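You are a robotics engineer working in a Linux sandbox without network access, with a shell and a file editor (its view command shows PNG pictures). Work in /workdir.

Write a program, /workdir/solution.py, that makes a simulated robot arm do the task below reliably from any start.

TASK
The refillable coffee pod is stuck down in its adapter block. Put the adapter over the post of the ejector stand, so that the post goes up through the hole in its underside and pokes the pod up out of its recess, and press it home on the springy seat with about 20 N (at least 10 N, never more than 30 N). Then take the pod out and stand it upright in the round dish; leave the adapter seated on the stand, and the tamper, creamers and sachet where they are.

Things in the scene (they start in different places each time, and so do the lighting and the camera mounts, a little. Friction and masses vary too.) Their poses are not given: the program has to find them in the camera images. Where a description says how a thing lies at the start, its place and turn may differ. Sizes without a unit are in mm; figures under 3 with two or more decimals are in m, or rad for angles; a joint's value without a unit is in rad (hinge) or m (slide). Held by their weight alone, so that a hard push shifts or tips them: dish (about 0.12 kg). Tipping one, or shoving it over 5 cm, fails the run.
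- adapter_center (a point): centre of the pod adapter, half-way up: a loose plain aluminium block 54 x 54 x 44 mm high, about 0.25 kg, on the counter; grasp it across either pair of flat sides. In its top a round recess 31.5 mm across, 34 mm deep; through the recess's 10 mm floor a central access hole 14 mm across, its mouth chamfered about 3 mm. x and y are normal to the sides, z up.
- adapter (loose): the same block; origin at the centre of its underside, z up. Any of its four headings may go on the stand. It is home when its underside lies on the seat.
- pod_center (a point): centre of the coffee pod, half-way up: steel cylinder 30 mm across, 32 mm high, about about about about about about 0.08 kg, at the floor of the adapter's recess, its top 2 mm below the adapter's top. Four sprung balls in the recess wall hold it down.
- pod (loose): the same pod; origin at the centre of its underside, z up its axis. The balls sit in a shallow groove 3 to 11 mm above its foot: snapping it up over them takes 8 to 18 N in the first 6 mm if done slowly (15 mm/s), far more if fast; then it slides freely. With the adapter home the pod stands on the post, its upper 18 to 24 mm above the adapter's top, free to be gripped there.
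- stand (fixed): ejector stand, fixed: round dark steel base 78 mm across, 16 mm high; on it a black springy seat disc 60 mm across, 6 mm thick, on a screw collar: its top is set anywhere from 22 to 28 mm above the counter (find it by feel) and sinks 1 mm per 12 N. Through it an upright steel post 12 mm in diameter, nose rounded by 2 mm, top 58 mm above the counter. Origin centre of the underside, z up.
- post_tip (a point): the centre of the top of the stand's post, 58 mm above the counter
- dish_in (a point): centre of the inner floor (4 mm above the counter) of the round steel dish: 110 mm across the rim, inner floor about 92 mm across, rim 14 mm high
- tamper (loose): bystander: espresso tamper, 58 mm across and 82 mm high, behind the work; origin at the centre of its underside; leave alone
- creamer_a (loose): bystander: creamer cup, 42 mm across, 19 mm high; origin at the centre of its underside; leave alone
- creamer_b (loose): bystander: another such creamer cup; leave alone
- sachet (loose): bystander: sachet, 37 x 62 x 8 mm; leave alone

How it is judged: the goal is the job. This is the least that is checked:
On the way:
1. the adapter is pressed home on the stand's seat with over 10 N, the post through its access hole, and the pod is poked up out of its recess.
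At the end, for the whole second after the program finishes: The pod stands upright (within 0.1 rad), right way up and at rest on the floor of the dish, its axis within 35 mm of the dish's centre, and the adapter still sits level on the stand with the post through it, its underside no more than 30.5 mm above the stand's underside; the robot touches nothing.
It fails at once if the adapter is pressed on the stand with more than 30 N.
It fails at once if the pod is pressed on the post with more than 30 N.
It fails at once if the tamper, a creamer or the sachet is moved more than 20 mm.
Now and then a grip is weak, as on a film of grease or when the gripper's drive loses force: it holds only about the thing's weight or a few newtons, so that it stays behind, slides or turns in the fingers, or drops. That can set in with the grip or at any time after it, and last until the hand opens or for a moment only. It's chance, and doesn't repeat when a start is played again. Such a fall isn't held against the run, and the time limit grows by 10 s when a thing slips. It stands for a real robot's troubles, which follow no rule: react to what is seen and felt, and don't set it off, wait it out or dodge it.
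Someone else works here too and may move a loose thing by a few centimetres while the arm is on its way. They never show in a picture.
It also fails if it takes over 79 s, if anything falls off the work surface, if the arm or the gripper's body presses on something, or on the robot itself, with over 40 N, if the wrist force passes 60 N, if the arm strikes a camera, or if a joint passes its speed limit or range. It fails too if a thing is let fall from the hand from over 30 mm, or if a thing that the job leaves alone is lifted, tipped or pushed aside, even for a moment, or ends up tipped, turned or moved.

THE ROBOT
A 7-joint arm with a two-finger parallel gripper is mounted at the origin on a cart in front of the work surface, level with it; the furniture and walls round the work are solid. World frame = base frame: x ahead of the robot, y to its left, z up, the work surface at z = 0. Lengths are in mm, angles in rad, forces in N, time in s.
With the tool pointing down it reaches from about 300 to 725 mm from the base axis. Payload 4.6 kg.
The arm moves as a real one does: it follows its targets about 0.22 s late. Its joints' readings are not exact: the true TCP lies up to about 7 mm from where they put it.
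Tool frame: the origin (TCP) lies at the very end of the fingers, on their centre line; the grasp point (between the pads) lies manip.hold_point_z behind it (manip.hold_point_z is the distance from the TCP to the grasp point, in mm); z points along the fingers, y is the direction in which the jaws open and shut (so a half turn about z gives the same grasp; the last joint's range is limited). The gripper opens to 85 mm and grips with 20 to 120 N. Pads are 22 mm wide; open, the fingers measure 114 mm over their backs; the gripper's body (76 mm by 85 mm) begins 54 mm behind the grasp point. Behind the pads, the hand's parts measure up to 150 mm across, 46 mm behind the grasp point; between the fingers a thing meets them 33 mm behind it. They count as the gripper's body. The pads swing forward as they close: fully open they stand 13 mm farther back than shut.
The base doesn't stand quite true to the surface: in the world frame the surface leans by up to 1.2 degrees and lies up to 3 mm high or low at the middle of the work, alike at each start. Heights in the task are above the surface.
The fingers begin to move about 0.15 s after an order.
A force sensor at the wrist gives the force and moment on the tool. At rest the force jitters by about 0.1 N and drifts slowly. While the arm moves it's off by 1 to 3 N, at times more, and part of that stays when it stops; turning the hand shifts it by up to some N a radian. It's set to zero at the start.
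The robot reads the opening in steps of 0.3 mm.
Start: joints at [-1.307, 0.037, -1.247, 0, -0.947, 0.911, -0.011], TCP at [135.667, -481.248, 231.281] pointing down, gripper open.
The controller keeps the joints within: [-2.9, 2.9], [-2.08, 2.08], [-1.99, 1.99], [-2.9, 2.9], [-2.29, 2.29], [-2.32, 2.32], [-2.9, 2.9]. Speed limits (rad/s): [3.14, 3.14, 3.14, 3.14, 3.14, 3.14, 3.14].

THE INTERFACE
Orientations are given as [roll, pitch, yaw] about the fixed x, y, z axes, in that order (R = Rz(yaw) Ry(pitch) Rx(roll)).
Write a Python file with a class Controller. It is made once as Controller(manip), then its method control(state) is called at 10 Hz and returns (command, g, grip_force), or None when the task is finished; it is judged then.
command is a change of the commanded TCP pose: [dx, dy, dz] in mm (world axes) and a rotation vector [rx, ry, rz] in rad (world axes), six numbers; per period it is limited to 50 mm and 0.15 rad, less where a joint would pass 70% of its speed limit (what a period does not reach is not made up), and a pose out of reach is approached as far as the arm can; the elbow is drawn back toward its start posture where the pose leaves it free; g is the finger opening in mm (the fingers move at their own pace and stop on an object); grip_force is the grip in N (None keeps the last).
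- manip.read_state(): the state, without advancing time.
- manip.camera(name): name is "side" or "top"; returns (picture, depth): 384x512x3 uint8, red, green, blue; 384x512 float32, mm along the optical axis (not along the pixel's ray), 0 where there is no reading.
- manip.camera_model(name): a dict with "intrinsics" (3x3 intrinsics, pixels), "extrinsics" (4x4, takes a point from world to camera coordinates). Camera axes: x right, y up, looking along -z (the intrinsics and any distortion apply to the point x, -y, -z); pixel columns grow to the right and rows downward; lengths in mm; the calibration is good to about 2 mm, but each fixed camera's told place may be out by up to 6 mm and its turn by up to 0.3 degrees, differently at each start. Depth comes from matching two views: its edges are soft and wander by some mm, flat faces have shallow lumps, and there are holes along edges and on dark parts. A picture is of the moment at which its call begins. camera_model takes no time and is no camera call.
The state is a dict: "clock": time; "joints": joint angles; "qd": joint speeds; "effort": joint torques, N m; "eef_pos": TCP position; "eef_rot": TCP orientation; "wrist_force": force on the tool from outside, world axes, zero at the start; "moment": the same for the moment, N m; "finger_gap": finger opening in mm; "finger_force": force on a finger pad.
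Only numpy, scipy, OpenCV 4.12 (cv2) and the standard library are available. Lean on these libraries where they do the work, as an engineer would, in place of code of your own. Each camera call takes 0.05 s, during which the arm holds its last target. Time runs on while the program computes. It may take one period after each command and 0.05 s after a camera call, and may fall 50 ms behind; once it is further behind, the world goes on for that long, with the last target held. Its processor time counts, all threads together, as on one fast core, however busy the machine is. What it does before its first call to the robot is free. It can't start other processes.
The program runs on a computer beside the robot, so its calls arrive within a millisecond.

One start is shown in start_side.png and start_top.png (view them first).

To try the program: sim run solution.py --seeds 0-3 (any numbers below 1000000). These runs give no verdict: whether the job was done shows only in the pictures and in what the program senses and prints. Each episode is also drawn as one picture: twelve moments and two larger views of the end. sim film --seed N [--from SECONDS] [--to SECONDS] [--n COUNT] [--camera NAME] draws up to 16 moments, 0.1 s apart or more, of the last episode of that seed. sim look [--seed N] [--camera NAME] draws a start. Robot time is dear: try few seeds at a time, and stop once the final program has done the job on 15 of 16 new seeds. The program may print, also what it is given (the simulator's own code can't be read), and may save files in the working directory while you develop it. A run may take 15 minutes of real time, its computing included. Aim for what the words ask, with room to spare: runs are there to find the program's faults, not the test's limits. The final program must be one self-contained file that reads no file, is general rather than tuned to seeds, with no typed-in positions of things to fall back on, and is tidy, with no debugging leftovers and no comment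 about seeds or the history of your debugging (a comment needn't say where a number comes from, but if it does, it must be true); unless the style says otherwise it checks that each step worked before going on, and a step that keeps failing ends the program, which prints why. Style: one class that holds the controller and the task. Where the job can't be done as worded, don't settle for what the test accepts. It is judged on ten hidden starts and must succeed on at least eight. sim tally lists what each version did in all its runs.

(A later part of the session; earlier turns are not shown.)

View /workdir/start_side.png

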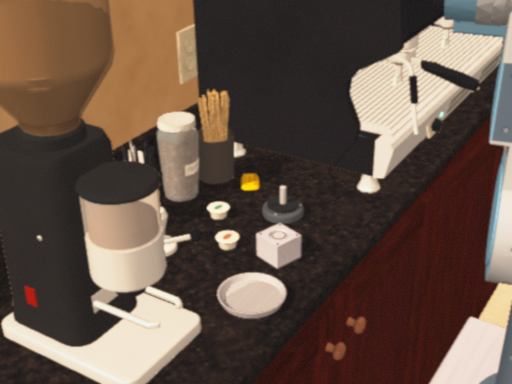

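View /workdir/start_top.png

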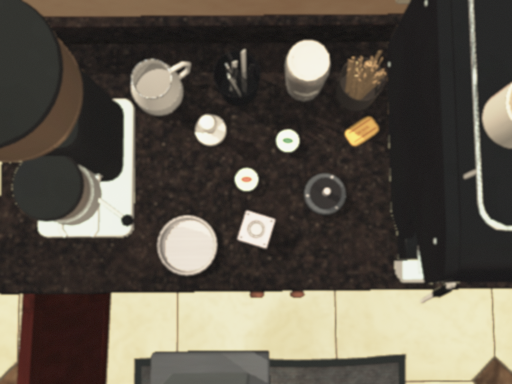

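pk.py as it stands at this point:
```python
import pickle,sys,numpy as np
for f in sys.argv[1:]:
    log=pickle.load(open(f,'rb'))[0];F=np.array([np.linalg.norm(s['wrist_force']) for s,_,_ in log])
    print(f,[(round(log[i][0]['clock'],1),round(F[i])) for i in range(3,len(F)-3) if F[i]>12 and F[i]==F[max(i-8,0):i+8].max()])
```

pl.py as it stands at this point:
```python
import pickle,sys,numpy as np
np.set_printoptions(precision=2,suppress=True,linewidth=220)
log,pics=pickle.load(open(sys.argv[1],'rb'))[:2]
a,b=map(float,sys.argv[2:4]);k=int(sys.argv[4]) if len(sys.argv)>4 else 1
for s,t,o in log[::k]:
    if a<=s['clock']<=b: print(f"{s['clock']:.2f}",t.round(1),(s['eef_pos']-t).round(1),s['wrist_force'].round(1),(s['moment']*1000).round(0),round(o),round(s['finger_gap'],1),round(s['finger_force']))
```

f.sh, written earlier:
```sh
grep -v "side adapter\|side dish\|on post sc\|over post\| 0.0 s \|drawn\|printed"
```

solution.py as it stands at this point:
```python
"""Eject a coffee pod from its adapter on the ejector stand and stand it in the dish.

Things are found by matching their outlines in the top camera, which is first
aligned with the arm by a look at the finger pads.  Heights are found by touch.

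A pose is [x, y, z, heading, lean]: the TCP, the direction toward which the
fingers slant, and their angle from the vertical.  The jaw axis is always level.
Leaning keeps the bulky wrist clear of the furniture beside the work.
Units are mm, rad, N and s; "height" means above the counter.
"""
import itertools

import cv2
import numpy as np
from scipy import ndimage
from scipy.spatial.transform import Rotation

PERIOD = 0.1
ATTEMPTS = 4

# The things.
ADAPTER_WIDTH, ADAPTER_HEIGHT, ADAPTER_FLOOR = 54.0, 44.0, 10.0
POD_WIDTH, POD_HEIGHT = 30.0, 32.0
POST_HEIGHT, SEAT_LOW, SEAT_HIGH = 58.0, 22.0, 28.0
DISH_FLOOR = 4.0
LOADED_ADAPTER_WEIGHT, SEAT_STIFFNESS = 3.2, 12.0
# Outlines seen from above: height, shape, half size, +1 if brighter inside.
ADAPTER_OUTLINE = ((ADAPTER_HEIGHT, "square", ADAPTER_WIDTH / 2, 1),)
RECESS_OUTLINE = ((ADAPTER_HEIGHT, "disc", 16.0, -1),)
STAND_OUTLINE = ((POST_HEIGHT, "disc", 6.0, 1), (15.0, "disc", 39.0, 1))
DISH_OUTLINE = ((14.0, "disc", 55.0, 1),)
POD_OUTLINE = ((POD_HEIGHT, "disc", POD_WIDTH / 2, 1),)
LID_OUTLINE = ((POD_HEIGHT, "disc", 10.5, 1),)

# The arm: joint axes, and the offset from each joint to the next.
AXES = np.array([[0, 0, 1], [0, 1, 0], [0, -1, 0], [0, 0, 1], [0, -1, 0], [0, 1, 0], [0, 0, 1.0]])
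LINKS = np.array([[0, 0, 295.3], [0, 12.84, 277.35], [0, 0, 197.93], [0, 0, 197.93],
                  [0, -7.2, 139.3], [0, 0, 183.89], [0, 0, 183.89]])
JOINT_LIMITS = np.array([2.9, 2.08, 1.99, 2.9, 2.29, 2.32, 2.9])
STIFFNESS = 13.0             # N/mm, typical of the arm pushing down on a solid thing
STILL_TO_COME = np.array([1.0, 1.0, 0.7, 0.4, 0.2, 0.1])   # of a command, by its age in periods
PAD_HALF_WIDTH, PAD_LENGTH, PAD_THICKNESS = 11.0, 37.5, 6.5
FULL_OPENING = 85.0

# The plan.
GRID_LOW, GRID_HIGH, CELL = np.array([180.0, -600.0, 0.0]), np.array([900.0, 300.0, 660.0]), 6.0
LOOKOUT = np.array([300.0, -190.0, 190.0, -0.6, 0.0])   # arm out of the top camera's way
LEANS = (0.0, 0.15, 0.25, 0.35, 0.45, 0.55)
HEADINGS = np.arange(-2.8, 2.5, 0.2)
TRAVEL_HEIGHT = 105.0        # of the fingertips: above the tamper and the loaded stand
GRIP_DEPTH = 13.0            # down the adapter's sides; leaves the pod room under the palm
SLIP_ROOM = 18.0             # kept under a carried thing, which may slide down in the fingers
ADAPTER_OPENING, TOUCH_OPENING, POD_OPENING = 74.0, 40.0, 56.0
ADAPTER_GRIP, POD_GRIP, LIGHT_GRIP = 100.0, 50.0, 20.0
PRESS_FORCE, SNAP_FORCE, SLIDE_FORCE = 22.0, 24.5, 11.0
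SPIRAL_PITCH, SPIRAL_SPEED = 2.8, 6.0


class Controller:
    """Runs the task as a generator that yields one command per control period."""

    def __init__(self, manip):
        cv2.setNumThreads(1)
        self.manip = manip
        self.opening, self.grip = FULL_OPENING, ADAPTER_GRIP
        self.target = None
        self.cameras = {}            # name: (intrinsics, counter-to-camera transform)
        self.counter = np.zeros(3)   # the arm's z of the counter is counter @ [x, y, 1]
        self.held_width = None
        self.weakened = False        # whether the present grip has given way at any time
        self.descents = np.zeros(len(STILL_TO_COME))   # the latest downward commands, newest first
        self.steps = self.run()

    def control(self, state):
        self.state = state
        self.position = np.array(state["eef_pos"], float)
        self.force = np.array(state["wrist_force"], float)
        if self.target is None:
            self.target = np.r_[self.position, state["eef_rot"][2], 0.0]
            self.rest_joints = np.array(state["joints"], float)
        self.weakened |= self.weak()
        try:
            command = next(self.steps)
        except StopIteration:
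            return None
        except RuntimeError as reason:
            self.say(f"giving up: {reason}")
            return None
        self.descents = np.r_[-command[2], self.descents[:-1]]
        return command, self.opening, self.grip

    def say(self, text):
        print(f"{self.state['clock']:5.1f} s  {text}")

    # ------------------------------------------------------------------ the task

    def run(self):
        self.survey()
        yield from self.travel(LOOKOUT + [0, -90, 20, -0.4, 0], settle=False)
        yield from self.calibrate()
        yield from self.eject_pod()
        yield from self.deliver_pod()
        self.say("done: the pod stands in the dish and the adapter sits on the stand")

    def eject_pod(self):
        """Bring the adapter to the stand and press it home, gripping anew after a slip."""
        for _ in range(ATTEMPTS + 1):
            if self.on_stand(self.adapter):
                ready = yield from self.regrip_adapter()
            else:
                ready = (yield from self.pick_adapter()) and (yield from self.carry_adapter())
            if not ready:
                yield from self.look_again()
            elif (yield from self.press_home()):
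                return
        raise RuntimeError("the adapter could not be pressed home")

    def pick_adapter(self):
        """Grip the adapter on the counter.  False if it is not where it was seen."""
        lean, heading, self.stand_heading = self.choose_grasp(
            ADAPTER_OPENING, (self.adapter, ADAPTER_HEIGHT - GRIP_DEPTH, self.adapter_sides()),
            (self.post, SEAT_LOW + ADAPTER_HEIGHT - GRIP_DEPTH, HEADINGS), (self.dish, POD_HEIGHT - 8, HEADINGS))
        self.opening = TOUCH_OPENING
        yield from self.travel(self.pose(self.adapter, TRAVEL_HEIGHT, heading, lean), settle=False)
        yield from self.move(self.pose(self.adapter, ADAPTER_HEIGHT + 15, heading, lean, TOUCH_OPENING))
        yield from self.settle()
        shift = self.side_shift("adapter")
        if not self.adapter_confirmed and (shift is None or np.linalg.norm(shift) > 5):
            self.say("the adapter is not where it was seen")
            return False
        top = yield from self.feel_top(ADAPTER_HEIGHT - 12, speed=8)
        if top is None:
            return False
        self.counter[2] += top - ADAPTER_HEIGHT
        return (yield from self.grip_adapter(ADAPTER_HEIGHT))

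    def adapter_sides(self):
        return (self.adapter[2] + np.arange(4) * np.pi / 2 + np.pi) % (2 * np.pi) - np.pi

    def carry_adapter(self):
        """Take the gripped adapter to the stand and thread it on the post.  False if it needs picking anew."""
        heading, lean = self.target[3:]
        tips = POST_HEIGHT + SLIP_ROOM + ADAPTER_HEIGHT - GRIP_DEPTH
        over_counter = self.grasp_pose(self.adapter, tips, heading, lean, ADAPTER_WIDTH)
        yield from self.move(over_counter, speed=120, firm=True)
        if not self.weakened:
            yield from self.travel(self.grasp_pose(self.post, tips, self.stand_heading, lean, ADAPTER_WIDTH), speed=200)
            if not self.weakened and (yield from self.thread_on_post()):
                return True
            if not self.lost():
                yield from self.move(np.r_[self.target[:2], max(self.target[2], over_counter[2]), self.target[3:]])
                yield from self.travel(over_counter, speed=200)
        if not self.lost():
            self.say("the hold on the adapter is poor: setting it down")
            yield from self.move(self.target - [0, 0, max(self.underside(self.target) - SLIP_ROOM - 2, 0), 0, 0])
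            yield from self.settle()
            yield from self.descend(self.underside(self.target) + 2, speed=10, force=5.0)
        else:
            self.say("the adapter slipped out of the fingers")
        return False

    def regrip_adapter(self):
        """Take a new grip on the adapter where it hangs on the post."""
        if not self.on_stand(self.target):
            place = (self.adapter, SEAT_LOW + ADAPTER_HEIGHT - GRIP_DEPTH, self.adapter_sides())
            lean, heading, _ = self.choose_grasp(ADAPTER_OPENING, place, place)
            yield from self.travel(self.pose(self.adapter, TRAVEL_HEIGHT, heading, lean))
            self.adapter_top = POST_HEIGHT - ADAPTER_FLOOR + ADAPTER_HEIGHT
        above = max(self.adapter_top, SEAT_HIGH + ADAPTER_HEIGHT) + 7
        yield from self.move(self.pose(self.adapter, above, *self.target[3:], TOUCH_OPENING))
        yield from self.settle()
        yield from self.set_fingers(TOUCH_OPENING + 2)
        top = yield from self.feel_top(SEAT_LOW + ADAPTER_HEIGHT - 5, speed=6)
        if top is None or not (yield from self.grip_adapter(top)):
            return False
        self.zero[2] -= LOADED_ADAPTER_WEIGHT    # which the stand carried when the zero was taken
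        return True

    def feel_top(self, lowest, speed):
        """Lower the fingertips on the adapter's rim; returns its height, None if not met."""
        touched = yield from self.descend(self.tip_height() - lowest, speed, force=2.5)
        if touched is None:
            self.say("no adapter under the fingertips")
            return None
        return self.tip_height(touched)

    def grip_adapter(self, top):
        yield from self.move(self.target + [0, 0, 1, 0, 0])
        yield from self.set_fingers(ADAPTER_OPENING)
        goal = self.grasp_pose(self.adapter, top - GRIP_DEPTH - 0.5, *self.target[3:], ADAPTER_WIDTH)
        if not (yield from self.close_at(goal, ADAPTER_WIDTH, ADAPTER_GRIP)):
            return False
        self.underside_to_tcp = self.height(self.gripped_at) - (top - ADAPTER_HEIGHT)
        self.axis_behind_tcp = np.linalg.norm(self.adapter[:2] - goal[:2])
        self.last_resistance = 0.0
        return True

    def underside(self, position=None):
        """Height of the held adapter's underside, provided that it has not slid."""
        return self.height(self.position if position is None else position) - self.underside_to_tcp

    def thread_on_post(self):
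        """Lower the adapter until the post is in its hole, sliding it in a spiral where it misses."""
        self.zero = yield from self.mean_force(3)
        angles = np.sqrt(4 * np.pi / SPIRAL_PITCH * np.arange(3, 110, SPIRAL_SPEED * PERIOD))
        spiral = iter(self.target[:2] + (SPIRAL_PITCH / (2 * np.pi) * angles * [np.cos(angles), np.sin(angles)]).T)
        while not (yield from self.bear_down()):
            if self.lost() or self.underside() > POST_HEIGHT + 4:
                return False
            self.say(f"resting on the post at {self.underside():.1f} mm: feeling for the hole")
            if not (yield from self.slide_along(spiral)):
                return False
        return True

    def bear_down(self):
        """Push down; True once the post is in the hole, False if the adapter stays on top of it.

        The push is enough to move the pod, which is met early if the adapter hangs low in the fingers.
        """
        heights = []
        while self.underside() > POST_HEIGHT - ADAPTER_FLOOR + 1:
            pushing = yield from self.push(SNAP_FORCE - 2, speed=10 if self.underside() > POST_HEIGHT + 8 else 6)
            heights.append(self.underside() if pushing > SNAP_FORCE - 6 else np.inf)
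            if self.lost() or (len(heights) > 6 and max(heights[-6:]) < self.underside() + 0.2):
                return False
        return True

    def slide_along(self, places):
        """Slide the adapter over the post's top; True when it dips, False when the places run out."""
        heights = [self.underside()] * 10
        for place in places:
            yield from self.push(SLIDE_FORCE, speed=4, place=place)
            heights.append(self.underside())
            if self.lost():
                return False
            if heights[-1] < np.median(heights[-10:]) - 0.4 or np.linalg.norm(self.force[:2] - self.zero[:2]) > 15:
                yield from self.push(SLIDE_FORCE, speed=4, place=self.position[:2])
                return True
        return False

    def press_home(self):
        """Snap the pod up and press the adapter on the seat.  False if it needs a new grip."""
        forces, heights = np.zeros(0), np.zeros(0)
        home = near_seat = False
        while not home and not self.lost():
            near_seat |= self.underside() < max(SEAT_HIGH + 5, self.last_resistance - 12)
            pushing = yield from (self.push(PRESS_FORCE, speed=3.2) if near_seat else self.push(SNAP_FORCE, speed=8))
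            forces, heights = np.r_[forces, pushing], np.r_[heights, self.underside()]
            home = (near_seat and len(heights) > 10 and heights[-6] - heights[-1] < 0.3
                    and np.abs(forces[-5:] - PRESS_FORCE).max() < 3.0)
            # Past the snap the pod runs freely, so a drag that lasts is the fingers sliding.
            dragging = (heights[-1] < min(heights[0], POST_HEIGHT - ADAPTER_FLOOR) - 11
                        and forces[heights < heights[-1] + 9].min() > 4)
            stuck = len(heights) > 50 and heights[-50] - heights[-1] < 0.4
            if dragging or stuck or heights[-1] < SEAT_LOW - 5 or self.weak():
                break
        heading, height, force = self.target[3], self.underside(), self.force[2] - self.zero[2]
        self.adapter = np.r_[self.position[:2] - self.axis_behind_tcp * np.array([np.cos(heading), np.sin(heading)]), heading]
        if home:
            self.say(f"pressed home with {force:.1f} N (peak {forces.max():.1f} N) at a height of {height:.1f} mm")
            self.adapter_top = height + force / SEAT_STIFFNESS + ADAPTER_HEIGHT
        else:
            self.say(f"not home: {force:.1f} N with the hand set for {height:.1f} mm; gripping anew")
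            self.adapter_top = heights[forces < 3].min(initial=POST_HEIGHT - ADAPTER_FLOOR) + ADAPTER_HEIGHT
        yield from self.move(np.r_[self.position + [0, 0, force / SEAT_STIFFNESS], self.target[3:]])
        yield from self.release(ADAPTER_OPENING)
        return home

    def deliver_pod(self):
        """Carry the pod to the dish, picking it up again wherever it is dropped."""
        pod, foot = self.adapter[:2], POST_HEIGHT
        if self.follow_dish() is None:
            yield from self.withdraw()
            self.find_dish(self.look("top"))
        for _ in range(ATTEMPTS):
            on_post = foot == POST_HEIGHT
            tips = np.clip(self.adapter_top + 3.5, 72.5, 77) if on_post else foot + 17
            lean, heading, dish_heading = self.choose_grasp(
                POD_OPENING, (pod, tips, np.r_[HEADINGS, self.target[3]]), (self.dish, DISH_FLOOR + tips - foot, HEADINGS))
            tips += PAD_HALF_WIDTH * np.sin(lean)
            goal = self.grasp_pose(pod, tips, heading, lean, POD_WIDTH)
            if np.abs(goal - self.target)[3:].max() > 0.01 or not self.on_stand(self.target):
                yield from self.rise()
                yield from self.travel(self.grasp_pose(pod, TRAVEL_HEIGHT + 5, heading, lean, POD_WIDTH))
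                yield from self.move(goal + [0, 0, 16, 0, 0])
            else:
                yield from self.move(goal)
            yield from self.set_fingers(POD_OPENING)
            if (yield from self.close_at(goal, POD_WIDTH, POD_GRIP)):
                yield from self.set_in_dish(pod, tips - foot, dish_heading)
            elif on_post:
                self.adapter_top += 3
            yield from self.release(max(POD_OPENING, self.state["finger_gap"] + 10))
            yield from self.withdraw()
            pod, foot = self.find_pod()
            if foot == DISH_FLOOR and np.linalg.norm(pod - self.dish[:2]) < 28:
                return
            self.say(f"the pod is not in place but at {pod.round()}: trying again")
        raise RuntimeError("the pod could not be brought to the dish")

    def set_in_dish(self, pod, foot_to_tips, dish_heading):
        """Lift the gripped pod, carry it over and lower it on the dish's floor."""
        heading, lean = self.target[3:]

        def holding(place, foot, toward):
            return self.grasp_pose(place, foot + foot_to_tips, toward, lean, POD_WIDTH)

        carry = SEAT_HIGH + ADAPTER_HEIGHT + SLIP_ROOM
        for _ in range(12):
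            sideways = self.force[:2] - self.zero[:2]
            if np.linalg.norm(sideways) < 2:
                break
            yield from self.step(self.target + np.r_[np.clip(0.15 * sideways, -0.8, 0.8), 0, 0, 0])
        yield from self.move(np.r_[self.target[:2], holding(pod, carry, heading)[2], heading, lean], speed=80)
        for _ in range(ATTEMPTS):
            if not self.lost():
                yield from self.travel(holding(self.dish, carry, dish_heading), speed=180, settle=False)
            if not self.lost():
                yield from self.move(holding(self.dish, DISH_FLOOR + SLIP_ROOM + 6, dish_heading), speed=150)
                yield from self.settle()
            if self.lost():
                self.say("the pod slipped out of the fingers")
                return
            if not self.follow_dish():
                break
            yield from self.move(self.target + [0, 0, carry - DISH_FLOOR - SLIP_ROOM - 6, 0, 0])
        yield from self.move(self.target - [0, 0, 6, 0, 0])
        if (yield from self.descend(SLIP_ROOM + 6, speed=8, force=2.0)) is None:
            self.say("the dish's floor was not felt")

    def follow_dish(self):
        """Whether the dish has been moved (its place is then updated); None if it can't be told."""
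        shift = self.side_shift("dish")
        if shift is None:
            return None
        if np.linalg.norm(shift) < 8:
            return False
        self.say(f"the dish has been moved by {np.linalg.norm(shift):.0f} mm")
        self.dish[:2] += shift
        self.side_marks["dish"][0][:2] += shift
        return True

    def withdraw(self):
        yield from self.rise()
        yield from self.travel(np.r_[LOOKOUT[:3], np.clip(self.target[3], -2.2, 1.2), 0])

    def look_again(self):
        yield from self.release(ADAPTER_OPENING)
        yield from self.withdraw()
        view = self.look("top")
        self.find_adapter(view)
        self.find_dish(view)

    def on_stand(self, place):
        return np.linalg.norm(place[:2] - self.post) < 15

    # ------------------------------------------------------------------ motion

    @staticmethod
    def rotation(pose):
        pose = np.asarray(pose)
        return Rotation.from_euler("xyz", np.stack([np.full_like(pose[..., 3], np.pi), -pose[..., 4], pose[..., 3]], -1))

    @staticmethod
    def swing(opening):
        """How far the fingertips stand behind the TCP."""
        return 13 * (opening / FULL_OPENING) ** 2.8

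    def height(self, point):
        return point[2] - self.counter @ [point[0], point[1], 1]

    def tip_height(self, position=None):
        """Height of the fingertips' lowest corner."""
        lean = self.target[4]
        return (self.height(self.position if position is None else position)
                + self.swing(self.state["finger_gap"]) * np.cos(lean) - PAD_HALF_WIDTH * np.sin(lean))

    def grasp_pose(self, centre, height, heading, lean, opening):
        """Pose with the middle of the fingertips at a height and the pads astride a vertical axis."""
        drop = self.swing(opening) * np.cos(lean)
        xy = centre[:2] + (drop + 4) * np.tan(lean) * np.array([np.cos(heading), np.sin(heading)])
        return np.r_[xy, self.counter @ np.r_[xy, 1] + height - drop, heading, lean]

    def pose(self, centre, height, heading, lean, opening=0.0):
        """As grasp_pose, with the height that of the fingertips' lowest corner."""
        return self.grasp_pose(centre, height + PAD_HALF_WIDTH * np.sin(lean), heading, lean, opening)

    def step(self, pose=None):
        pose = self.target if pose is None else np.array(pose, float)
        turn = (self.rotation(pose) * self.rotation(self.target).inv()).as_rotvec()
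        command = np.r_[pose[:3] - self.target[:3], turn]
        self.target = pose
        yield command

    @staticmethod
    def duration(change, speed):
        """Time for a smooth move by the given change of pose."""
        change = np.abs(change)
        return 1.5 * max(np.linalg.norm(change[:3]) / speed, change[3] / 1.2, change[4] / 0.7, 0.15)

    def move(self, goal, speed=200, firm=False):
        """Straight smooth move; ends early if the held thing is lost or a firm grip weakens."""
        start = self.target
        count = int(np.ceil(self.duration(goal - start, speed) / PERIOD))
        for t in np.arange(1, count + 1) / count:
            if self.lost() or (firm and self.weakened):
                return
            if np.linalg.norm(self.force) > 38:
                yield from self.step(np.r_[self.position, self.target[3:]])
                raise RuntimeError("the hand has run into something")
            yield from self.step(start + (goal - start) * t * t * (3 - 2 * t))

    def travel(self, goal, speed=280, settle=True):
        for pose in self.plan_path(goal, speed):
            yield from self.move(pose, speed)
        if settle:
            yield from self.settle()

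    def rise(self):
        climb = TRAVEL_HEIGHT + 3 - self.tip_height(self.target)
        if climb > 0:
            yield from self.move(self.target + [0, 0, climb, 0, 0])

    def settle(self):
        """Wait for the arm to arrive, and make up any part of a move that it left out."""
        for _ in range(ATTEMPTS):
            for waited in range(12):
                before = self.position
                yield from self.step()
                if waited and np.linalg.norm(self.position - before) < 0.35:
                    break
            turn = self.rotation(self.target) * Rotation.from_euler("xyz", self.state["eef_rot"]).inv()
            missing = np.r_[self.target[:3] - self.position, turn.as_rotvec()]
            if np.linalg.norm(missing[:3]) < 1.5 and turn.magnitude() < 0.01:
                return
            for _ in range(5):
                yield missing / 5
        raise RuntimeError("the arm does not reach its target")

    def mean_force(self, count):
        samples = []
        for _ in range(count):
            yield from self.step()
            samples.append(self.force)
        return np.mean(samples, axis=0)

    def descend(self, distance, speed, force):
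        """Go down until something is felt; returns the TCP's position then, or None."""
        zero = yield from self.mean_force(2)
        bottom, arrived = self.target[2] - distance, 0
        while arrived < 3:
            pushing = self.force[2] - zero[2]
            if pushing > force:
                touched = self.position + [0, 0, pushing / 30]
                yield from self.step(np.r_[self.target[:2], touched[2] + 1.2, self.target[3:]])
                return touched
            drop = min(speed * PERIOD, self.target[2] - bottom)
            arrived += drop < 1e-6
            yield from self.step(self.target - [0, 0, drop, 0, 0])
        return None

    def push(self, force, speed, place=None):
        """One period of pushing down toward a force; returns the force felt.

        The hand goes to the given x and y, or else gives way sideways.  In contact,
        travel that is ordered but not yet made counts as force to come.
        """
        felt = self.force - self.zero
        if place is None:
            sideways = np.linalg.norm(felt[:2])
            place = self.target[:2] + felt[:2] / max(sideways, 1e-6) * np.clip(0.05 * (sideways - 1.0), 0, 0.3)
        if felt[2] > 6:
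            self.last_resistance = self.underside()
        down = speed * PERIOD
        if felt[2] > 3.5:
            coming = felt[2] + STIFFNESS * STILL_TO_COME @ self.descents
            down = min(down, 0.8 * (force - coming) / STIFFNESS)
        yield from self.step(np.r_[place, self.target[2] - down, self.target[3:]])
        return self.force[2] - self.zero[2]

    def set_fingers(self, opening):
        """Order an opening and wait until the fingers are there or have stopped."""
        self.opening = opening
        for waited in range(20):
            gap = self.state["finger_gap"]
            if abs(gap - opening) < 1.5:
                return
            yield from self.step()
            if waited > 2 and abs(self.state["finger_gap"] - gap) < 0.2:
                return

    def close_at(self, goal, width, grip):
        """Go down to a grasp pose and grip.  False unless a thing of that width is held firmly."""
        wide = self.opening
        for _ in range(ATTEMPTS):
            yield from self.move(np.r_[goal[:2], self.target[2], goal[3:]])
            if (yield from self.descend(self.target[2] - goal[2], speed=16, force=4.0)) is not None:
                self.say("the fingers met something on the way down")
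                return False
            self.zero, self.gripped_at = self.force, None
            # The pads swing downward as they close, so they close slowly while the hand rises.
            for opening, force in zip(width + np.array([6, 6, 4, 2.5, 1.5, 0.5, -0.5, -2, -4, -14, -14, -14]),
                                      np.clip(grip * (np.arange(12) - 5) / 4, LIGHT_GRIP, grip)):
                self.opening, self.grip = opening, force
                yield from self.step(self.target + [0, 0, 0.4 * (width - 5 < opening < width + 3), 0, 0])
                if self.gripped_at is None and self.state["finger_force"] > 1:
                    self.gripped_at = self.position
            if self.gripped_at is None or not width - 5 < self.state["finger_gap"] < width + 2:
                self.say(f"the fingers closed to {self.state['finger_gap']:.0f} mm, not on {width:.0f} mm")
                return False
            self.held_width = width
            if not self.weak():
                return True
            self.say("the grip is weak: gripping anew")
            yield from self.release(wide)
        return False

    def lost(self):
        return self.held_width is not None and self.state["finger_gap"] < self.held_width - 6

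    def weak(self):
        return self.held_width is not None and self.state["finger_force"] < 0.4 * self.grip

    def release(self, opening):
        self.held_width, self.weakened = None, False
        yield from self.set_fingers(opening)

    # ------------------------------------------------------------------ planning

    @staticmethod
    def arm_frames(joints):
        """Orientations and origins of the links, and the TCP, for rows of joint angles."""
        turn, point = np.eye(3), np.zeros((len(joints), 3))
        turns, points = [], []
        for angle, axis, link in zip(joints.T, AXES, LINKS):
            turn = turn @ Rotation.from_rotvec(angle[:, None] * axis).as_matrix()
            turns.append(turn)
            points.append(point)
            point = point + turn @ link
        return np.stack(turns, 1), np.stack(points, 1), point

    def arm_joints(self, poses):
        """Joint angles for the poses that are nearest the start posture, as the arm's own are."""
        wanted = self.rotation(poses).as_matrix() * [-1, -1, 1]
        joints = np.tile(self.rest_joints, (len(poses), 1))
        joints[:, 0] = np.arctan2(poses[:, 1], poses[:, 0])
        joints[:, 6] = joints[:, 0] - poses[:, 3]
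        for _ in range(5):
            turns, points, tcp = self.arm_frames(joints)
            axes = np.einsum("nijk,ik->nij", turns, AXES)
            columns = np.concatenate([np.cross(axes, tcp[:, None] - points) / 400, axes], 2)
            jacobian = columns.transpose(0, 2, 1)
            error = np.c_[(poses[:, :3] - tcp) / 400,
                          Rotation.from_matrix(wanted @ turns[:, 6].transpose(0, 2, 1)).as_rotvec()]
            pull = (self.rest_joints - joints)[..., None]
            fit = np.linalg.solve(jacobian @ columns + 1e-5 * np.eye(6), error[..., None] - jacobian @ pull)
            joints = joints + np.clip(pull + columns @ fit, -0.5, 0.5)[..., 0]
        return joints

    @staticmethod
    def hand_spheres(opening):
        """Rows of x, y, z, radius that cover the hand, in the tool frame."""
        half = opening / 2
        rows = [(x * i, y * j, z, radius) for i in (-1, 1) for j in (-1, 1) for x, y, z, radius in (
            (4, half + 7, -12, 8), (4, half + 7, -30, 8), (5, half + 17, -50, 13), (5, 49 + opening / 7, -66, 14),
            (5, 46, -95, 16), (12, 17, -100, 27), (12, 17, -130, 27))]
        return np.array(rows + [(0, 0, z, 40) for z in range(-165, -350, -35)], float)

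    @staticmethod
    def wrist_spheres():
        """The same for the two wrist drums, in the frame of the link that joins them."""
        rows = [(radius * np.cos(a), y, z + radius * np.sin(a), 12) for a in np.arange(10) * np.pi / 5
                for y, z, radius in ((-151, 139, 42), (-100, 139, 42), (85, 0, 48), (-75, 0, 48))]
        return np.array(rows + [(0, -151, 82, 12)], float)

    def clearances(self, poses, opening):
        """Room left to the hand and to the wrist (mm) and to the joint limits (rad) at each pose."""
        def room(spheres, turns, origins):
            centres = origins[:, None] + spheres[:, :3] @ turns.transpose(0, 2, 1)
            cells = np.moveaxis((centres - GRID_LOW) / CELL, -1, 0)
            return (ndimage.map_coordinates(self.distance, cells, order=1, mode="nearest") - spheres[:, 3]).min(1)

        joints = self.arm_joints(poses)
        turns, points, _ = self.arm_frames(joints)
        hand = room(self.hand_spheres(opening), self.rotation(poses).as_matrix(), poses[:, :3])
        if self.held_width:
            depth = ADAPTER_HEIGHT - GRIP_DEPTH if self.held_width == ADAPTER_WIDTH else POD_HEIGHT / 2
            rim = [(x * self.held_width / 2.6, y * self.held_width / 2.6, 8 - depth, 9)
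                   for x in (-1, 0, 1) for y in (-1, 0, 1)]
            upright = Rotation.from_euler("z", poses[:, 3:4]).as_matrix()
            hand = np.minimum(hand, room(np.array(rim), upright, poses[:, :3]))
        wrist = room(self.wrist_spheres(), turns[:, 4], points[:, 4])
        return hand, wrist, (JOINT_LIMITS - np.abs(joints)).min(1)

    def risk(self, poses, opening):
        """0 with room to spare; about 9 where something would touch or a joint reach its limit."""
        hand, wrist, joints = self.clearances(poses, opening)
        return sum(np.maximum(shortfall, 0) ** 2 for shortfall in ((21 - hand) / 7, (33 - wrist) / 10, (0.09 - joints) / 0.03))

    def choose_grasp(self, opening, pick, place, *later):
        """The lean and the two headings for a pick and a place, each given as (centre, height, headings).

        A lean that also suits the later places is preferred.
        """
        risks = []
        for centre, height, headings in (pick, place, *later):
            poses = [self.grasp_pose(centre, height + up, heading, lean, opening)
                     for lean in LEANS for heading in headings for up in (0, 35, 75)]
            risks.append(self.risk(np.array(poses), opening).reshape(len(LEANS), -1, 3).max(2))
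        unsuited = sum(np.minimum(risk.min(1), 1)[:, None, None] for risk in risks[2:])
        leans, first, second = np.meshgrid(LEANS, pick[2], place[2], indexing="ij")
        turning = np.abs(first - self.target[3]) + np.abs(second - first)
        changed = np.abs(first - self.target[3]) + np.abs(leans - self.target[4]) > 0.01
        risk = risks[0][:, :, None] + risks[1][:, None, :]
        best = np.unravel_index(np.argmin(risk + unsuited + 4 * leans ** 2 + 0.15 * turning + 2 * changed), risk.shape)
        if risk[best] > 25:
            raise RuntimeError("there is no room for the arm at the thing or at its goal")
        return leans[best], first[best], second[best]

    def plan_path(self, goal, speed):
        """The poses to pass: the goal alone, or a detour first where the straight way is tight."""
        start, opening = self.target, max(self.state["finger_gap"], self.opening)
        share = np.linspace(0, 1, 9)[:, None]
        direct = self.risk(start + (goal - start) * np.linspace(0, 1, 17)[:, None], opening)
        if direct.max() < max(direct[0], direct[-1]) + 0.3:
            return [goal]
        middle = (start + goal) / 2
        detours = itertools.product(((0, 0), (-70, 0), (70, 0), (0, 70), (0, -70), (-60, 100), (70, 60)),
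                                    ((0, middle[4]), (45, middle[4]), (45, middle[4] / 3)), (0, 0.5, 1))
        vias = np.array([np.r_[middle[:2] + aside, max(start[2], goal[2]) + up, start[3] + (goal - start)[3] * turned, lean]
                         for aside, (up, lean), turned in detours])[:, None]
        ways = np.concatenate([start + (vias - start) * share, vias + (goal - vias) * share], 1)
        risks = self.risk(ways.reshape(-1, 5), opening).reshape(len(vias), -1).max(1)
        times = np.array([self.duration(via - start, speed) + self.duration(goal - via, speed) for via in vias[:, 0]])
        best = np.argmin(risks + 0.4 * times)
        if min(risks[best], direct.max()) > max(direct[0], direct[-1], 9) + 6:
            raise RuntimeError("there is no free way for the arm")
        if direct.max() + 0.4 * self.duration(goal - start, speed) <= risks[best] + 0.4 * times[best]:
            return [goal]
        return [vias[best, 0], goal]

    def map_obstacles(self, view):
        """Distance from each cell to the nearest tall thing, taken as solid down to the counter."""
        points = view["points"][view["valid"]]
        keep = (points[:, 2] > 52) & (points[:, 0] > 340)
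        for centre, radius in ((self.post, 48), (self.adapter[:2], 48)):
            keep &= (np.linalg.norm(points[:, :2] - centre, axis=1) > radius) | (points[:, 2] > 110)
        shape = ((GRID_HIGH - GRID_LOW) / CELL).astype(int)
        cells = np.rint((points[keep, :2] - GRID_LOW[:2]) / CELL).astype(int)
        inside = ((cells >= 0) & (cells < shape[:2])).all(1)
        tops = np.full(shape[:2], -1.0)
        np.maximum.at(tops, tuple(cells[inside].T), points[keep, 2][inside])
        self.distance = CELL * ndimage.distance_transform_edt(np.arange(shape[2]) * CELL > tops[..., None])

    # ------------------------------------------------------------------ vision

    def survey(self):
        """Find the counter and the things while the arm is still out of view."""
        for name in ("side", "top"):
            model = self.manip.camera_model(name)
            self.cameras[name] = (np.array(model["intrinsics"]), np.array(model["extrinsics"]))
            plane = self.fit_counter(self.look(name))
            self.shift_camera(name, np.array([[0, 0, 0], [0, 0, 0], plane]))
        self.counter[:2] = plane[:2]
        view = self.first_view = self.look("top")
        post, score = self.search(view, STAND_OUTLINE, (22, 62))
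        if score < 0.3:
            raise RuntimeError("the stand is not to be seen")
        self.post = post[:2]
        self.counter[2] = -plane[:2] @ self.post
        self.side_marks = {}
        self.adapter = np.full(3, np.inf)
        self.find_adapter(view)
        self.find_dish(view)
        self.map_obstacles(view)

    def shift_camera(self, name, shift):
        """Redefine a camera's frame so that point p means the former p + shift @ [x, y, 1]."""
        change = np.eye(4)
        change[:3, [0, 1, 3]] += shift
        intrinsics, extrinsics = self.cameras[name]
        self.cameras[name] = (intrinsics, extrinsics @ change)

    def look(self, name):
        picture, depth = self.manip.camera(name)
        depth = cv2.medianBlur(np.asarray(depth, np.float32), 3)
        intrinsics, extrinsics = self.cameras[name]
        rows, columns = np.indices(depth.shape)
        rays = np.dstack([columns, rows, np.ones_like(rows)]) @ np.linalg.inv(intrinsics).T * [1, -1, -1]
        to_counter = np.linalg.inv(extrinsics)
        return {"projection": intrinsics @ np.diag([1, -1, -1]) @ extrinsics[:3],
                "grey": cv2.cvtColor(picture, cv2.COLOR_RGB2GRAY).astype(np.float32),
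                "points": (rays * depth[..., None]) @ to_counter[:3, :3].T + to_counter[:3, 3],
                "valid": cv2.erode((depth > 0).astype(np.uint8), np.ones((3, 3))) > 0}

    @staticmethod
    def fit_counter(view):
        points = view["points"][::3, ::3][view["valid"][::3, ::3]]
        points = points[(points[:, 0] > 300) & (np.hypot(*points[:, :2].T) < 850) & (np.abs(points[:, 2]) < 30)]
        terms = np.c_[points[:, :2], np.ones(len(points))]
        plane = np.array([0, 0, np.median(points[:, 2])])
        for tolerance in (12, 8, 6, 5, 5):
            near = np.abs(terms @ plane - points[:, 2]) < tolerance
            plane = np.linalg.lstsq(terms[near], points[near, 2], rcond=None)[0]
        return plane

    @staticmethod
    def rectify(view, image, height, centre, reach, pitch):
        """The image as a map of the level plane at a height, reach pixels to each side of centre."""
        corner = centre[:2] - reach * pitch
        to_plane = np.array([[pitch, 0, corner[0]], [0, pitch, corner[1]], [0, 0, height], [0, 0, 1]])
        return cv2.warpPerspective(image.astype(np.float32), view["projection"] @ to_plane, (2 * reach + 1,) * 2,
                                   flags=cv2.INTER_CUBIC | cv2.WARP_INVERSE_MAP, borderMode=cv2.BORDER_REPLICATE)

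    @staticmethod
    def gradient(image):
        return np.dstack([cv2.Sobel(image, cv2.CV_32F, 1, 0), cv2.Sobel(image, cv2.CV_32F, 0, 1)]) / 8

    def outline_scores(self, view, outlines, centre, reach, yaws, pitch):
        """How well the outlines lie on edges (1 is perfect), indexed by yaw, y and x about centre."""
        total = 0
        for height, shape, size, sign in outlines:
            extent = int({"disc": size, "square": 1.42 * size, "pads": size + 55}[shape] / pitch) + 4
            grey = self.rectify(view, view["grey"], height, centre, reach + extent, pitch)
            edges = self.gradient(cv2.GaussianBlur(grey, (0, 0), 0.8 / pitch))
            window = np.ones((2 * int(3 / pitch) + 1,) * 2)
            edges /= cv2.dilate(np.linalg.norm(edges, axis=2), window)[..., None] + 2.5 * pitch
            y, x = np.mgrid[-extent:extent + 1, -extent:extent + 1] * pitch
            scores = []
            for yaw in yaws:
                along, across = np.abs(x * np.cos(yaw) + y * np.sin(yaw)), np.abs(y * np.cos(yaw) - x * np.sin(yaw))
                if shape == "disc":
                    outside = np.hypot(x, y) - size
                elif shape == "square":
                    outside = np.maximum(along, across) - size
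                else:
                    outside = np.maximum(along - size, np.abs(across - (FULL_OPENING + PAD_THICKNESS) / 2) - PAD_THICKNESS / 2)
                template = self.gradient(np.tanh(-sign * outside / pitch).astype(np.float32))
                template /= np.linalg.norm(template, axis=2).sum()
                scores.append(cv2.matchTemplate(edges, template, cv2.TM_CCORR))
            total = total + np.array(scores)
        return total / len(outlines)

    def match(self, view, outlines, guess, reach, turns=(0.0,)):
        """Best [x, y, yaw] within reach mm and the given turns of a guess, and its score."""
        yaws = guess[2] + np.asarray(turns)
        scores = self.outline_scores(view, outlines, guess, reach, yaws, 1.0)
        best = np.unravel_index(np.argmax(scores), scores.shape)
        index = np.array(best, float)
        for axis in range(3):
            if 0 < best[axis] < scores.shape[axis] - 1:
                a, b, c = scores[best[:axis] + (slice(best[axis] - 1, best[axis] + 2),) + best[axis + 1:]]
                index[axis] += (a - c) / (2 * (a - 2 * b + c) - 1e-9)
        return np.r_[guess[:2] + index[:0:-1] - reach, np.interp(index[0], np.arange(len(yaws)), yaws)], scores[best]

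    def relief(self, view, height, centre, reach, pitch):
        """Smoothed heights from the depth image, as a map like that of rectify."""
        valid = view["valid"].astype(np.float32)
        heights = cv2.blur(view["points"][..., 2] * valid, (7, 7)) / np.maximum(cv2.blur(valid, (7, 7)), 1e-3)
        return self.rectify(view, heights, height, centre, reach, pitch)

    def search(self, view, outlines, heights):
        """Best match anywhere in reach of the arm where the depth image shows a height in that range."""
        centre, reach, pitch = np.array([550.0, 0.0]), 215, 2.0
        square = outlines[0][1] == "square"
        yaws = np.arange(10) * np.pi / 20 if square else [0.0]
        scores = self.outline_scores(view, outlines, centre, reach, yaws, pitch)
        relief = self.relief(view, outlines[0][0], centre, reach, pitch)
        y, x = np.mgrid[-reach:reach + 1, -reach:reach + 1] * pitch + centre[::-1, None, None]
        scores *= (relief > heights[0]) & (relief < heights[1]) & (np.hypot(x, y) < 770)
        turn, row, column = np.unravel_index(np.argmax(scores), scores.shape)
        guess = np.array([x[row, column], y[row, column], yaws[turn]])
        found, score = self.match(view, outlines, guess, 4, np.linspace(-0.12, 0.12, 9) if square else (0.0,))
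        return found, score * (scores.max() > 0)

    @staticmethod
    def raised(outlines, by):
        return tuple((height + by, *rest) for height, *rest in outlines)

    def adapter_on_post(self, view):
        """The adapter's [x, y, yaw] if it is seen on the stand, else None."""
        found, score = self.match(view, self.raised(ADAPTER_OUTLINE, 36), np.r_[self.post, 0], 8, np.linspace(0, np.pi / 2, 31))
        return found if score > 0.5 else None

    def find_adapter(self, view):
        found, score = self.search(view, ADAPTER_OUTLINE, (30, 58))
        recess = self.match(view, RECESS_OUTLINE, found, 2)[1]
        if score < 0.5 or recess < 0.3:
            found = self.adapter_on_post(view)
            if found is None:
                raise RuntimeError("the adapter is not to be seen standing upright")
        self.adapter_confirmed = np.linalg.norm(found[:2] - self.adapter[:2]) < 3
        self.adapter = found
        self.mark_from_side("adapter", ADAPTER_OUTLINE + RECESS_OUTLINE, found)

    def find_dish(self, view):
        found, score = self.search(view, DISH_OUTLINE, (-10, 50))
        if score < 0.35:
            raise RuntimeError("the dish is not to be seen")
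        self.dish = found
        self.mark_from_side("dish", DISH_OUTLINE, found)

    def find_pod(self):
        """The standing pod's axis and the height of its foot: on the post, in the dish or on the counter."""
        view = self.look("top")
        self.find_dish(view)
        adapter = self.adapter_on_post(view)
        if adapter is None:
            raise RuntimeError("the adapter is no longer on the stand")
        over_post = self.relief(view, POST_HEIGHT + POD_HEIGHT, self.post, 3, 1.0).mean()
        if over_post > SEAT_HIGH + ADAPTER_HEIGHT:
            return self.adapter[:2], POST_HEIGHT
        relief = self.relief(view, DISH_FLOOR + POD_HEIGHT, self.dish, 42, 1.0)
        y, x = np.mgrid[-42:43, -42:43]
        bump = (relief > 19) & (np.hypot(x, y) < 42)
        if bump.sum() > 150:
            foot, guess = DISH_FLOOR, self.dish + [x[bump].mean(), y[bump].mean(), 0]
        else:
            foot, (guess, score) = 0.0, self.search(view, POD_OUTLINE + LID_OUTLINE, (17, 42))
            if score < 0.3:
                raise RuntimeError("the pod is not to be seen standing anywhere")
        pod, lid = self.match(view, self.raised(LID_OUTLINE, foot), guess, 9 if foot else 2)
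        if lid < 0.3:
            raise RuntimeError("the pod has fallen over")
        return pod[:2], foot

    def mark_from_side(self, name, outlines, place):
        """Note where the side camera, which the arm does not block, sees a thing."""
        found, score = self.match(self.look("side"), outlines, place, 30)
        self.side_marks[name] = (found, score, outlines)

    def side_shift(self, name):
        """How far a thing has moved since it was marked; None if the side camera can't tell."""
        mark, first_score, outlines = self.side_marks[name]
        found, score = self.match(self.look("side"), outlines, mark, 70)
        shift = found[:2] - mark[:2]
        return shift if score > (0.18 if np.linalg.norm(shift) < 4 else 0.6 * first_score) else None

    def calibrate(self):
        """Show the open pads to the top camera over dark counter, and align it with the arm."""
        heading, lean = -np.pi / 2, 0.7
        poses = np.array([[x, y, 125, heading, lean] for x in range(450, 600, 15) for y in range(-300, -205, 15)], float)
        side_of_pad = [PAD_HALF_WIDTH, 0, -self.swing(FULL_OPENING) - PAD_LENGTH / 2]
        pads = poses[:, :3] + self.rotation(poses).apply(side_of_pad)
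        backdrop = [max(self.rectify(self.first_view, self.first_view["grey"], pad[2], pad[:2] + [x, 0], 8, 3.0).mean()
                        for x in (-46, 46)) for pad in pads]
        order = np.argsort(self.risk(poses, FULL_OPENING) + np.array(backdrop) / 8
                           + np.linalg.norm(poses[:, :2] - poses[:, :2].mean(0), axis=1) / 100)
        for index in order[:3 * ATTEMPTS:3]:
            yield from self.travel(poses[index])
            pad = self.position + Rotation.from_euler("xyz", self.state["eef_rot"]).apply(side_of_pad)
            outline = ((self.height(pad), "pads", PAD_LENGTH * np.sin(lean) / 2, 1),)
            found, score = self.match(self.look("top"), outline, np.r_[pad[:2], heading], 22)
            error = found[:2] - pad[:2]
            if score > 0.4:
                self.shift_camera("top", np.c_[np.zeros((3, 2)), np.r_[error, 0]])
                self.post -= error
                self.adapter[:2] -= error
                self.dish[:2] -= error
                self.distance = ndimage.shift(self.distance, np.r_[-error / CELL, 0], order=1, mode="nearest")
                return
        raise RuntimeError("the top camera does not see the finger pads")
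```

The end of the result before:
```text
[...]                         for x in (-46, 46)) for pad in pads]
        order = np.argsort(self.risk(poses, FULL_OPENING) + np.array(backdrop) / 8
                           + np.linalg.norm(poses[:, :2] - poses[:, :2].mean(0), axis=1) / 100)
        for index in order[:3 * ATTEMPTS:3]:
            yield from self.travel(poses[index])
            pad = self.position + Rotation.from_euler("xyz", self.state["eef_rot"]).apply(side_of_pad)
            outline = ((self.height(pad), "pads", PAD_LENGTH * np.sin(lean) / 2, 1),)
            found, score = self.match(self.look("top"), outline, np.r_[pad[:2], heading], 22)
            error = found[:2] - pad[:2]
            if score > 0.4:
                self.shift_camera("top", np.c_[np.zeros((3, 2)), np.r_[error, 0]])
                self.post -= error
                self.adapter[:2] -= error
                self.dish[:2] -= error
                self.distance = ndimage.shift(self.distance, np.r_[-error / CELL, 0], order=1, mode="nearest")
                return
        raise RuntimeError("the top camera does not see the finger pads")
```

```bash
cd /workdir; python3 - <<'E'
exec(open('ed.py').read())
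between("        if not self.on_stand(self.target):\n            place","        top = yield from self.feel_top(SEAT_LOW",'''        highest = POST_HEIGHT - ADAPTER_FLOOR + ADAPTER_HEIGHT
        if not self.on_stand(self.target):
            place = (self.adapter, SEAT_LOW + ADAPTER_HEIGHT - GRIP_DEPTH, self.adapter_sides())
            lean, heading, _ = self.choose_grasp(ADAPTER_OPENING, place, place)
            yield from self.travel(self.pose(self.adapter, TRAVEL_HEIGHT, heading, lean))
            self.adapter_top = highest
        for above in (max(self.adapter_top, SEAT_HIGH + ADAPTER_HEIGHT), highest):
            yield from self.move(self.pose(self.adapter, above + 7, *self.target[3:], TOUCH_OPENING))
            yield from self.settle()
            self.grip = LIGHT_GRIP
            yield from self.set_fingers(TOUCH_OPENING)
            if self.state["finger_gap"] < TOUCH_OPENING + 5:
                break
            yield from self.set_fingers(ADAPTER_OPENING)
''')
rep("heights[forces < 3]","heights[forces < 2.5]")
rep('''        self.counter[2] += top - ADAPTER_HEIGHT
        return (yield from self.grip_adapter(ADAPTER_HEIGHT))''','''        if not self.counter_felt:
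            self.counter[2] += top - ADAPTER_HEIGHT
            self.counter_felt, top = True, ADAPTER_HEIGHT
        return (yield from self.grip_adapter(top))''')
rep('''        self.held_width = None
        self.weakened = False ''','''        self.counter_felt = False
        self.held_width = None
        self.weakened = False ''')
rep("return found if score > 0.5 else None","return np.r_[self.post, found[2]] if score > 0.5 else None")
rep('''        adapter = self.adapter_on_post(view)
        if adapter is None:
            raise RuntimeError("the adapter is no''','''        if self.adapter_on_post(view) is None:
            raise RuntimeError("the adapter is no''')
rep("else foot + 17","else foot + 19")
rep('''            return (ndimage.map_coordinates(self.distance, cells, order=1, mode="nearest") - spheres[:, 3]).min(1)
''','''            distance = ndimage.map_coordinates(self.distance, cells, order=1, mode="nearest")
            if self.on_stand(self.adapter):    # then it is in the way of all work that is not at the stand
                beside = np.linalg.norm(centres[..., :2] - self.post, axis=2) - ADAPTER_WIDTH / 1.5
                above = centres[..., 2] - SEAT_HIGH - ADAPTER_HEIGHT
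                away = np.linalg.norm(poses[:, None, :2] - self.post, axis=2) > ADAPTER_WIDTH
                distance = np.where(away, np.minimum(distance, np.hypot(beside.clip(0), above.clip(0))), distance)
            return (distance - spheres[:, 3]).min(1)
''')
rep("Note where the side camera, which the arm does not block, sees a thing.","Note where the side camera sees a thing, to check on it when the arm hides it from above.")
rep('''        self.side_marks = {}
        self.adapter = np.full(3, np.inf)
''','')
rep('''        self.counter_felt = False
''','''        self.counter_felt = False
        self.adapter = np.full(3, np.inf)   # x, y, yaw
        self.side_marks = {}
''')
save()
E
cat solution.py tail.py > ex8.py; cat >> ex8.py <<'E'
_D=Controller
class Controller(_D):
    n=0;m=0
    def press_home(s):
        r=yield from super().press_home(); s.m+=1
        if s.m==1 and r:
            s.say('TEST regrip after a look'); yield from s.look_again(); return False
        return r
    def set_in_dish(s,pod,ft,h):
        s.n+=1
        if s.n==1 and s._id%2: s.say('TEST leave pod'); return
        if s.n==1:
            s.say('TEST pod on counter'); s.dish[:2]=[480,-60]; s.follow_dish=lambda:False
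        yield from super().set_in_dish(pod,ft,h)
E
sed -i 's/s._id%2: /s._id%2==0 and s._id!=1315238: /' ex8.py; sim run ex8.py --seeds 0-1 | sh f.sh; python3 pk.py d/r1315238.pkl d/r1323648.pkl; python3 pl.py d/r1323648.pkl 11 13.3 | cut -c1-120
```

```text
seed 0: ran (75.08 s, 0.73 s of it while the program computed)
  peaks (forces smoothed over 0.04 s; joint_speed as a share of its limit): {'wrist_N': 20.39, 'joint_speed': 0.52}
     26.8 s  pressed home with 19.9 N (peak 19.9 N) at a height of 23.6 mm
     27.5 s  TEST regrip after a look
     44.4 s  pressed home with 20.1 N (peak 20.1 N) at a height of 22.9 mm
     47.8 s  TEST pod on counter
     57.2 s  the pod is not in place but at [482. -59.]: trying again
     73.7 s  done: the pod stands in the dish and the adapter sits on the stand
    log 1315238
seed 1: ran (79.08 s, 0.68 s of it while the program computed)
  peaks (forces smoothed over 0.04 s; joint_speed as a share of its limit): {'wrist_N': 19.41, 'joint_speed': 0.56}
     27.1 s  pressed home with 20.8 N (peak 20.9 N) at a height of 21.5 mm
     27.8 s  TEST regrip after a look
     46.3 s  not home: 8.2 N with the hand set for 16.9 mm; gripping anew
     57.3 s  pressed home with 19.8 N (peak 21.9 N) at a height of 21.3 mm
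     60.7 s  TEST leave pod
     63.2 s  the pod is not in place but at [ 477. -264.]: trying again
     77.7 s  done: the pod stands in the dish and the adapter sits on the stand
    log 1323648
2 run
d/r1315238.pkl [(8.7, 16), (26.9, 16), (44.4, 17), (54.2, 20), (70.3, 14)]
d/r1323648.pkl [(25.8, 19), (27.1, 18), (56.4, 21), (74.7, 16)]
11.01 [ 592.6 -288.2   32. ] [ 0.  -0.1  0.3] [0.  0.8 0.6] [157.  43.   1.] 60 74.0 0
11.11 [ 592.6 -288.2   32. ] [ 0.1 -0.1  0.3] [0.3 1.  0.8] [156.  52.  -1.] 58 68.4 0
11.21 [ 592.6 -288.2   32.4] [ 0.1 -0.2 -0.2] [0.1 0.8 0.9] [151.  58. -13.] 56 60.1 0
11.31 [ 592.6 -288.2   32.8] [ 0.1 -0.2 -0.6] [0.2 0.9 0.7] [158.  56.   0.] 56 58.2 0
11.41 [ 592.6 -288.2   33.2] [ 0.1 -0.2 -1. ] [0.3 0.8 0.5] [154.  51.   6.] 54 56.6 0
11.51 [ 592.6 -288.2   33.6] [ 0.1 -0.2 -1.4] [0.3 0.8 0.7] [153.  49.   2.] 54 55.5 0
11.61 [ 592.6 -288.2   34. ] [ 0.1 -0.2 -1.8] [0.9 1.2 1.6] [ 174. -139.   56.] 52 54.5 0
11.71 [ 592.6 -288.2   34.4] [-0.  -0.2 -1.9] [ 0.6  0.7 -2.7] [298.  61.  15.] 50 53.7 12
11.81 [ 592.6 -288.2   34.4] [-0.3 -0.1 -1.5] [ 0.2  0.9 -3. ] [308. 104.  15.] 40 52.9 47
11.91 [ 592.6 -288.2   34.4] [-0.4 -0.1 -1. ] [ 0.   1.  -2.8] [303. 129.  -7.] 40 51.8 95
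12.01 [ 592.6 -288.2   34.4] [-0.3 -0.2 -0.5] [ 0.3  0.5 -2.9] [307. 123.  -3.] 40 51.5 107
12.11 [ 592.6 -288.2   36.5] [-0.2 -0.2 -2.2] [-0.   0.6 -3.2] [312. 107.   1.] 40 51.5 107
12.21 [ 592.6 -288.2   42.1] [-0.1 -0.3 -7.6] [-0.  1. -3.] [317. 125.  17.] 40 51.5 107
12.31 [ 592.6 -288.2   50.4] [ -0.2  -0.3 -15.1] [ 0.2  1.  -3.4] [318. 128.  -1.] 40 51.5 107
12.41 [ 592.6 -288.2   60.5] [ -0.2  -0.4 -22.4] [-0.2  0.7 -3.1] [322. 135.   3.] 40 51.5 107
12.51 [ 592.6 -288.2   71.4] [ -0.1  -0.4 -27.9] [-0.3  1.1 -2.6] [322. 120.  -6.] 40 51.5 107
12.61 [ 592.6 -288.2   82.4] [ -0.   -0.3 -31.2] [ 0.   1.1 -3.2] [313. 114.   8.] 40 51.5 107
12.71 [ 592.6 -288.2   92.5] [  0.   -0.4 -31.9] [-0.1  0.3 -2.3] [315. 122.  -0.] 40 51.5 107
12.81 [ 592.6 -288.2  100.8] [  0.1  -0.5 -29.8] [ 0.   1.1 -3.1] [298. 130.   2.] 40 51.5 107
12.91 [ 592.6 -288.2  106.4] [  0.1  -0.5 -25.1] [ 0.6  0.9 -2.9] [301. 126.  -8.] 40 51.5 107
13.01 [ 592.6 -288.2  108.5] [  0.1  -0.5 -17.7] [-0.1  0.2 -2.3] [299. 120.  -6.] 40 51.5 107
13.11 [ 588.7 -287.4  108.5] [ 4.  -1.3 -9.9] [-0.   1.6 -2.4] [300. 109.  -2.] 40 51.5 107
13.21 [ 578.1 -285.4  108.6] [14.6 -3.2 -4.7] [ 0.4  0.9 -2.1] [292.  90.  14.] 40 51.5 107
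```

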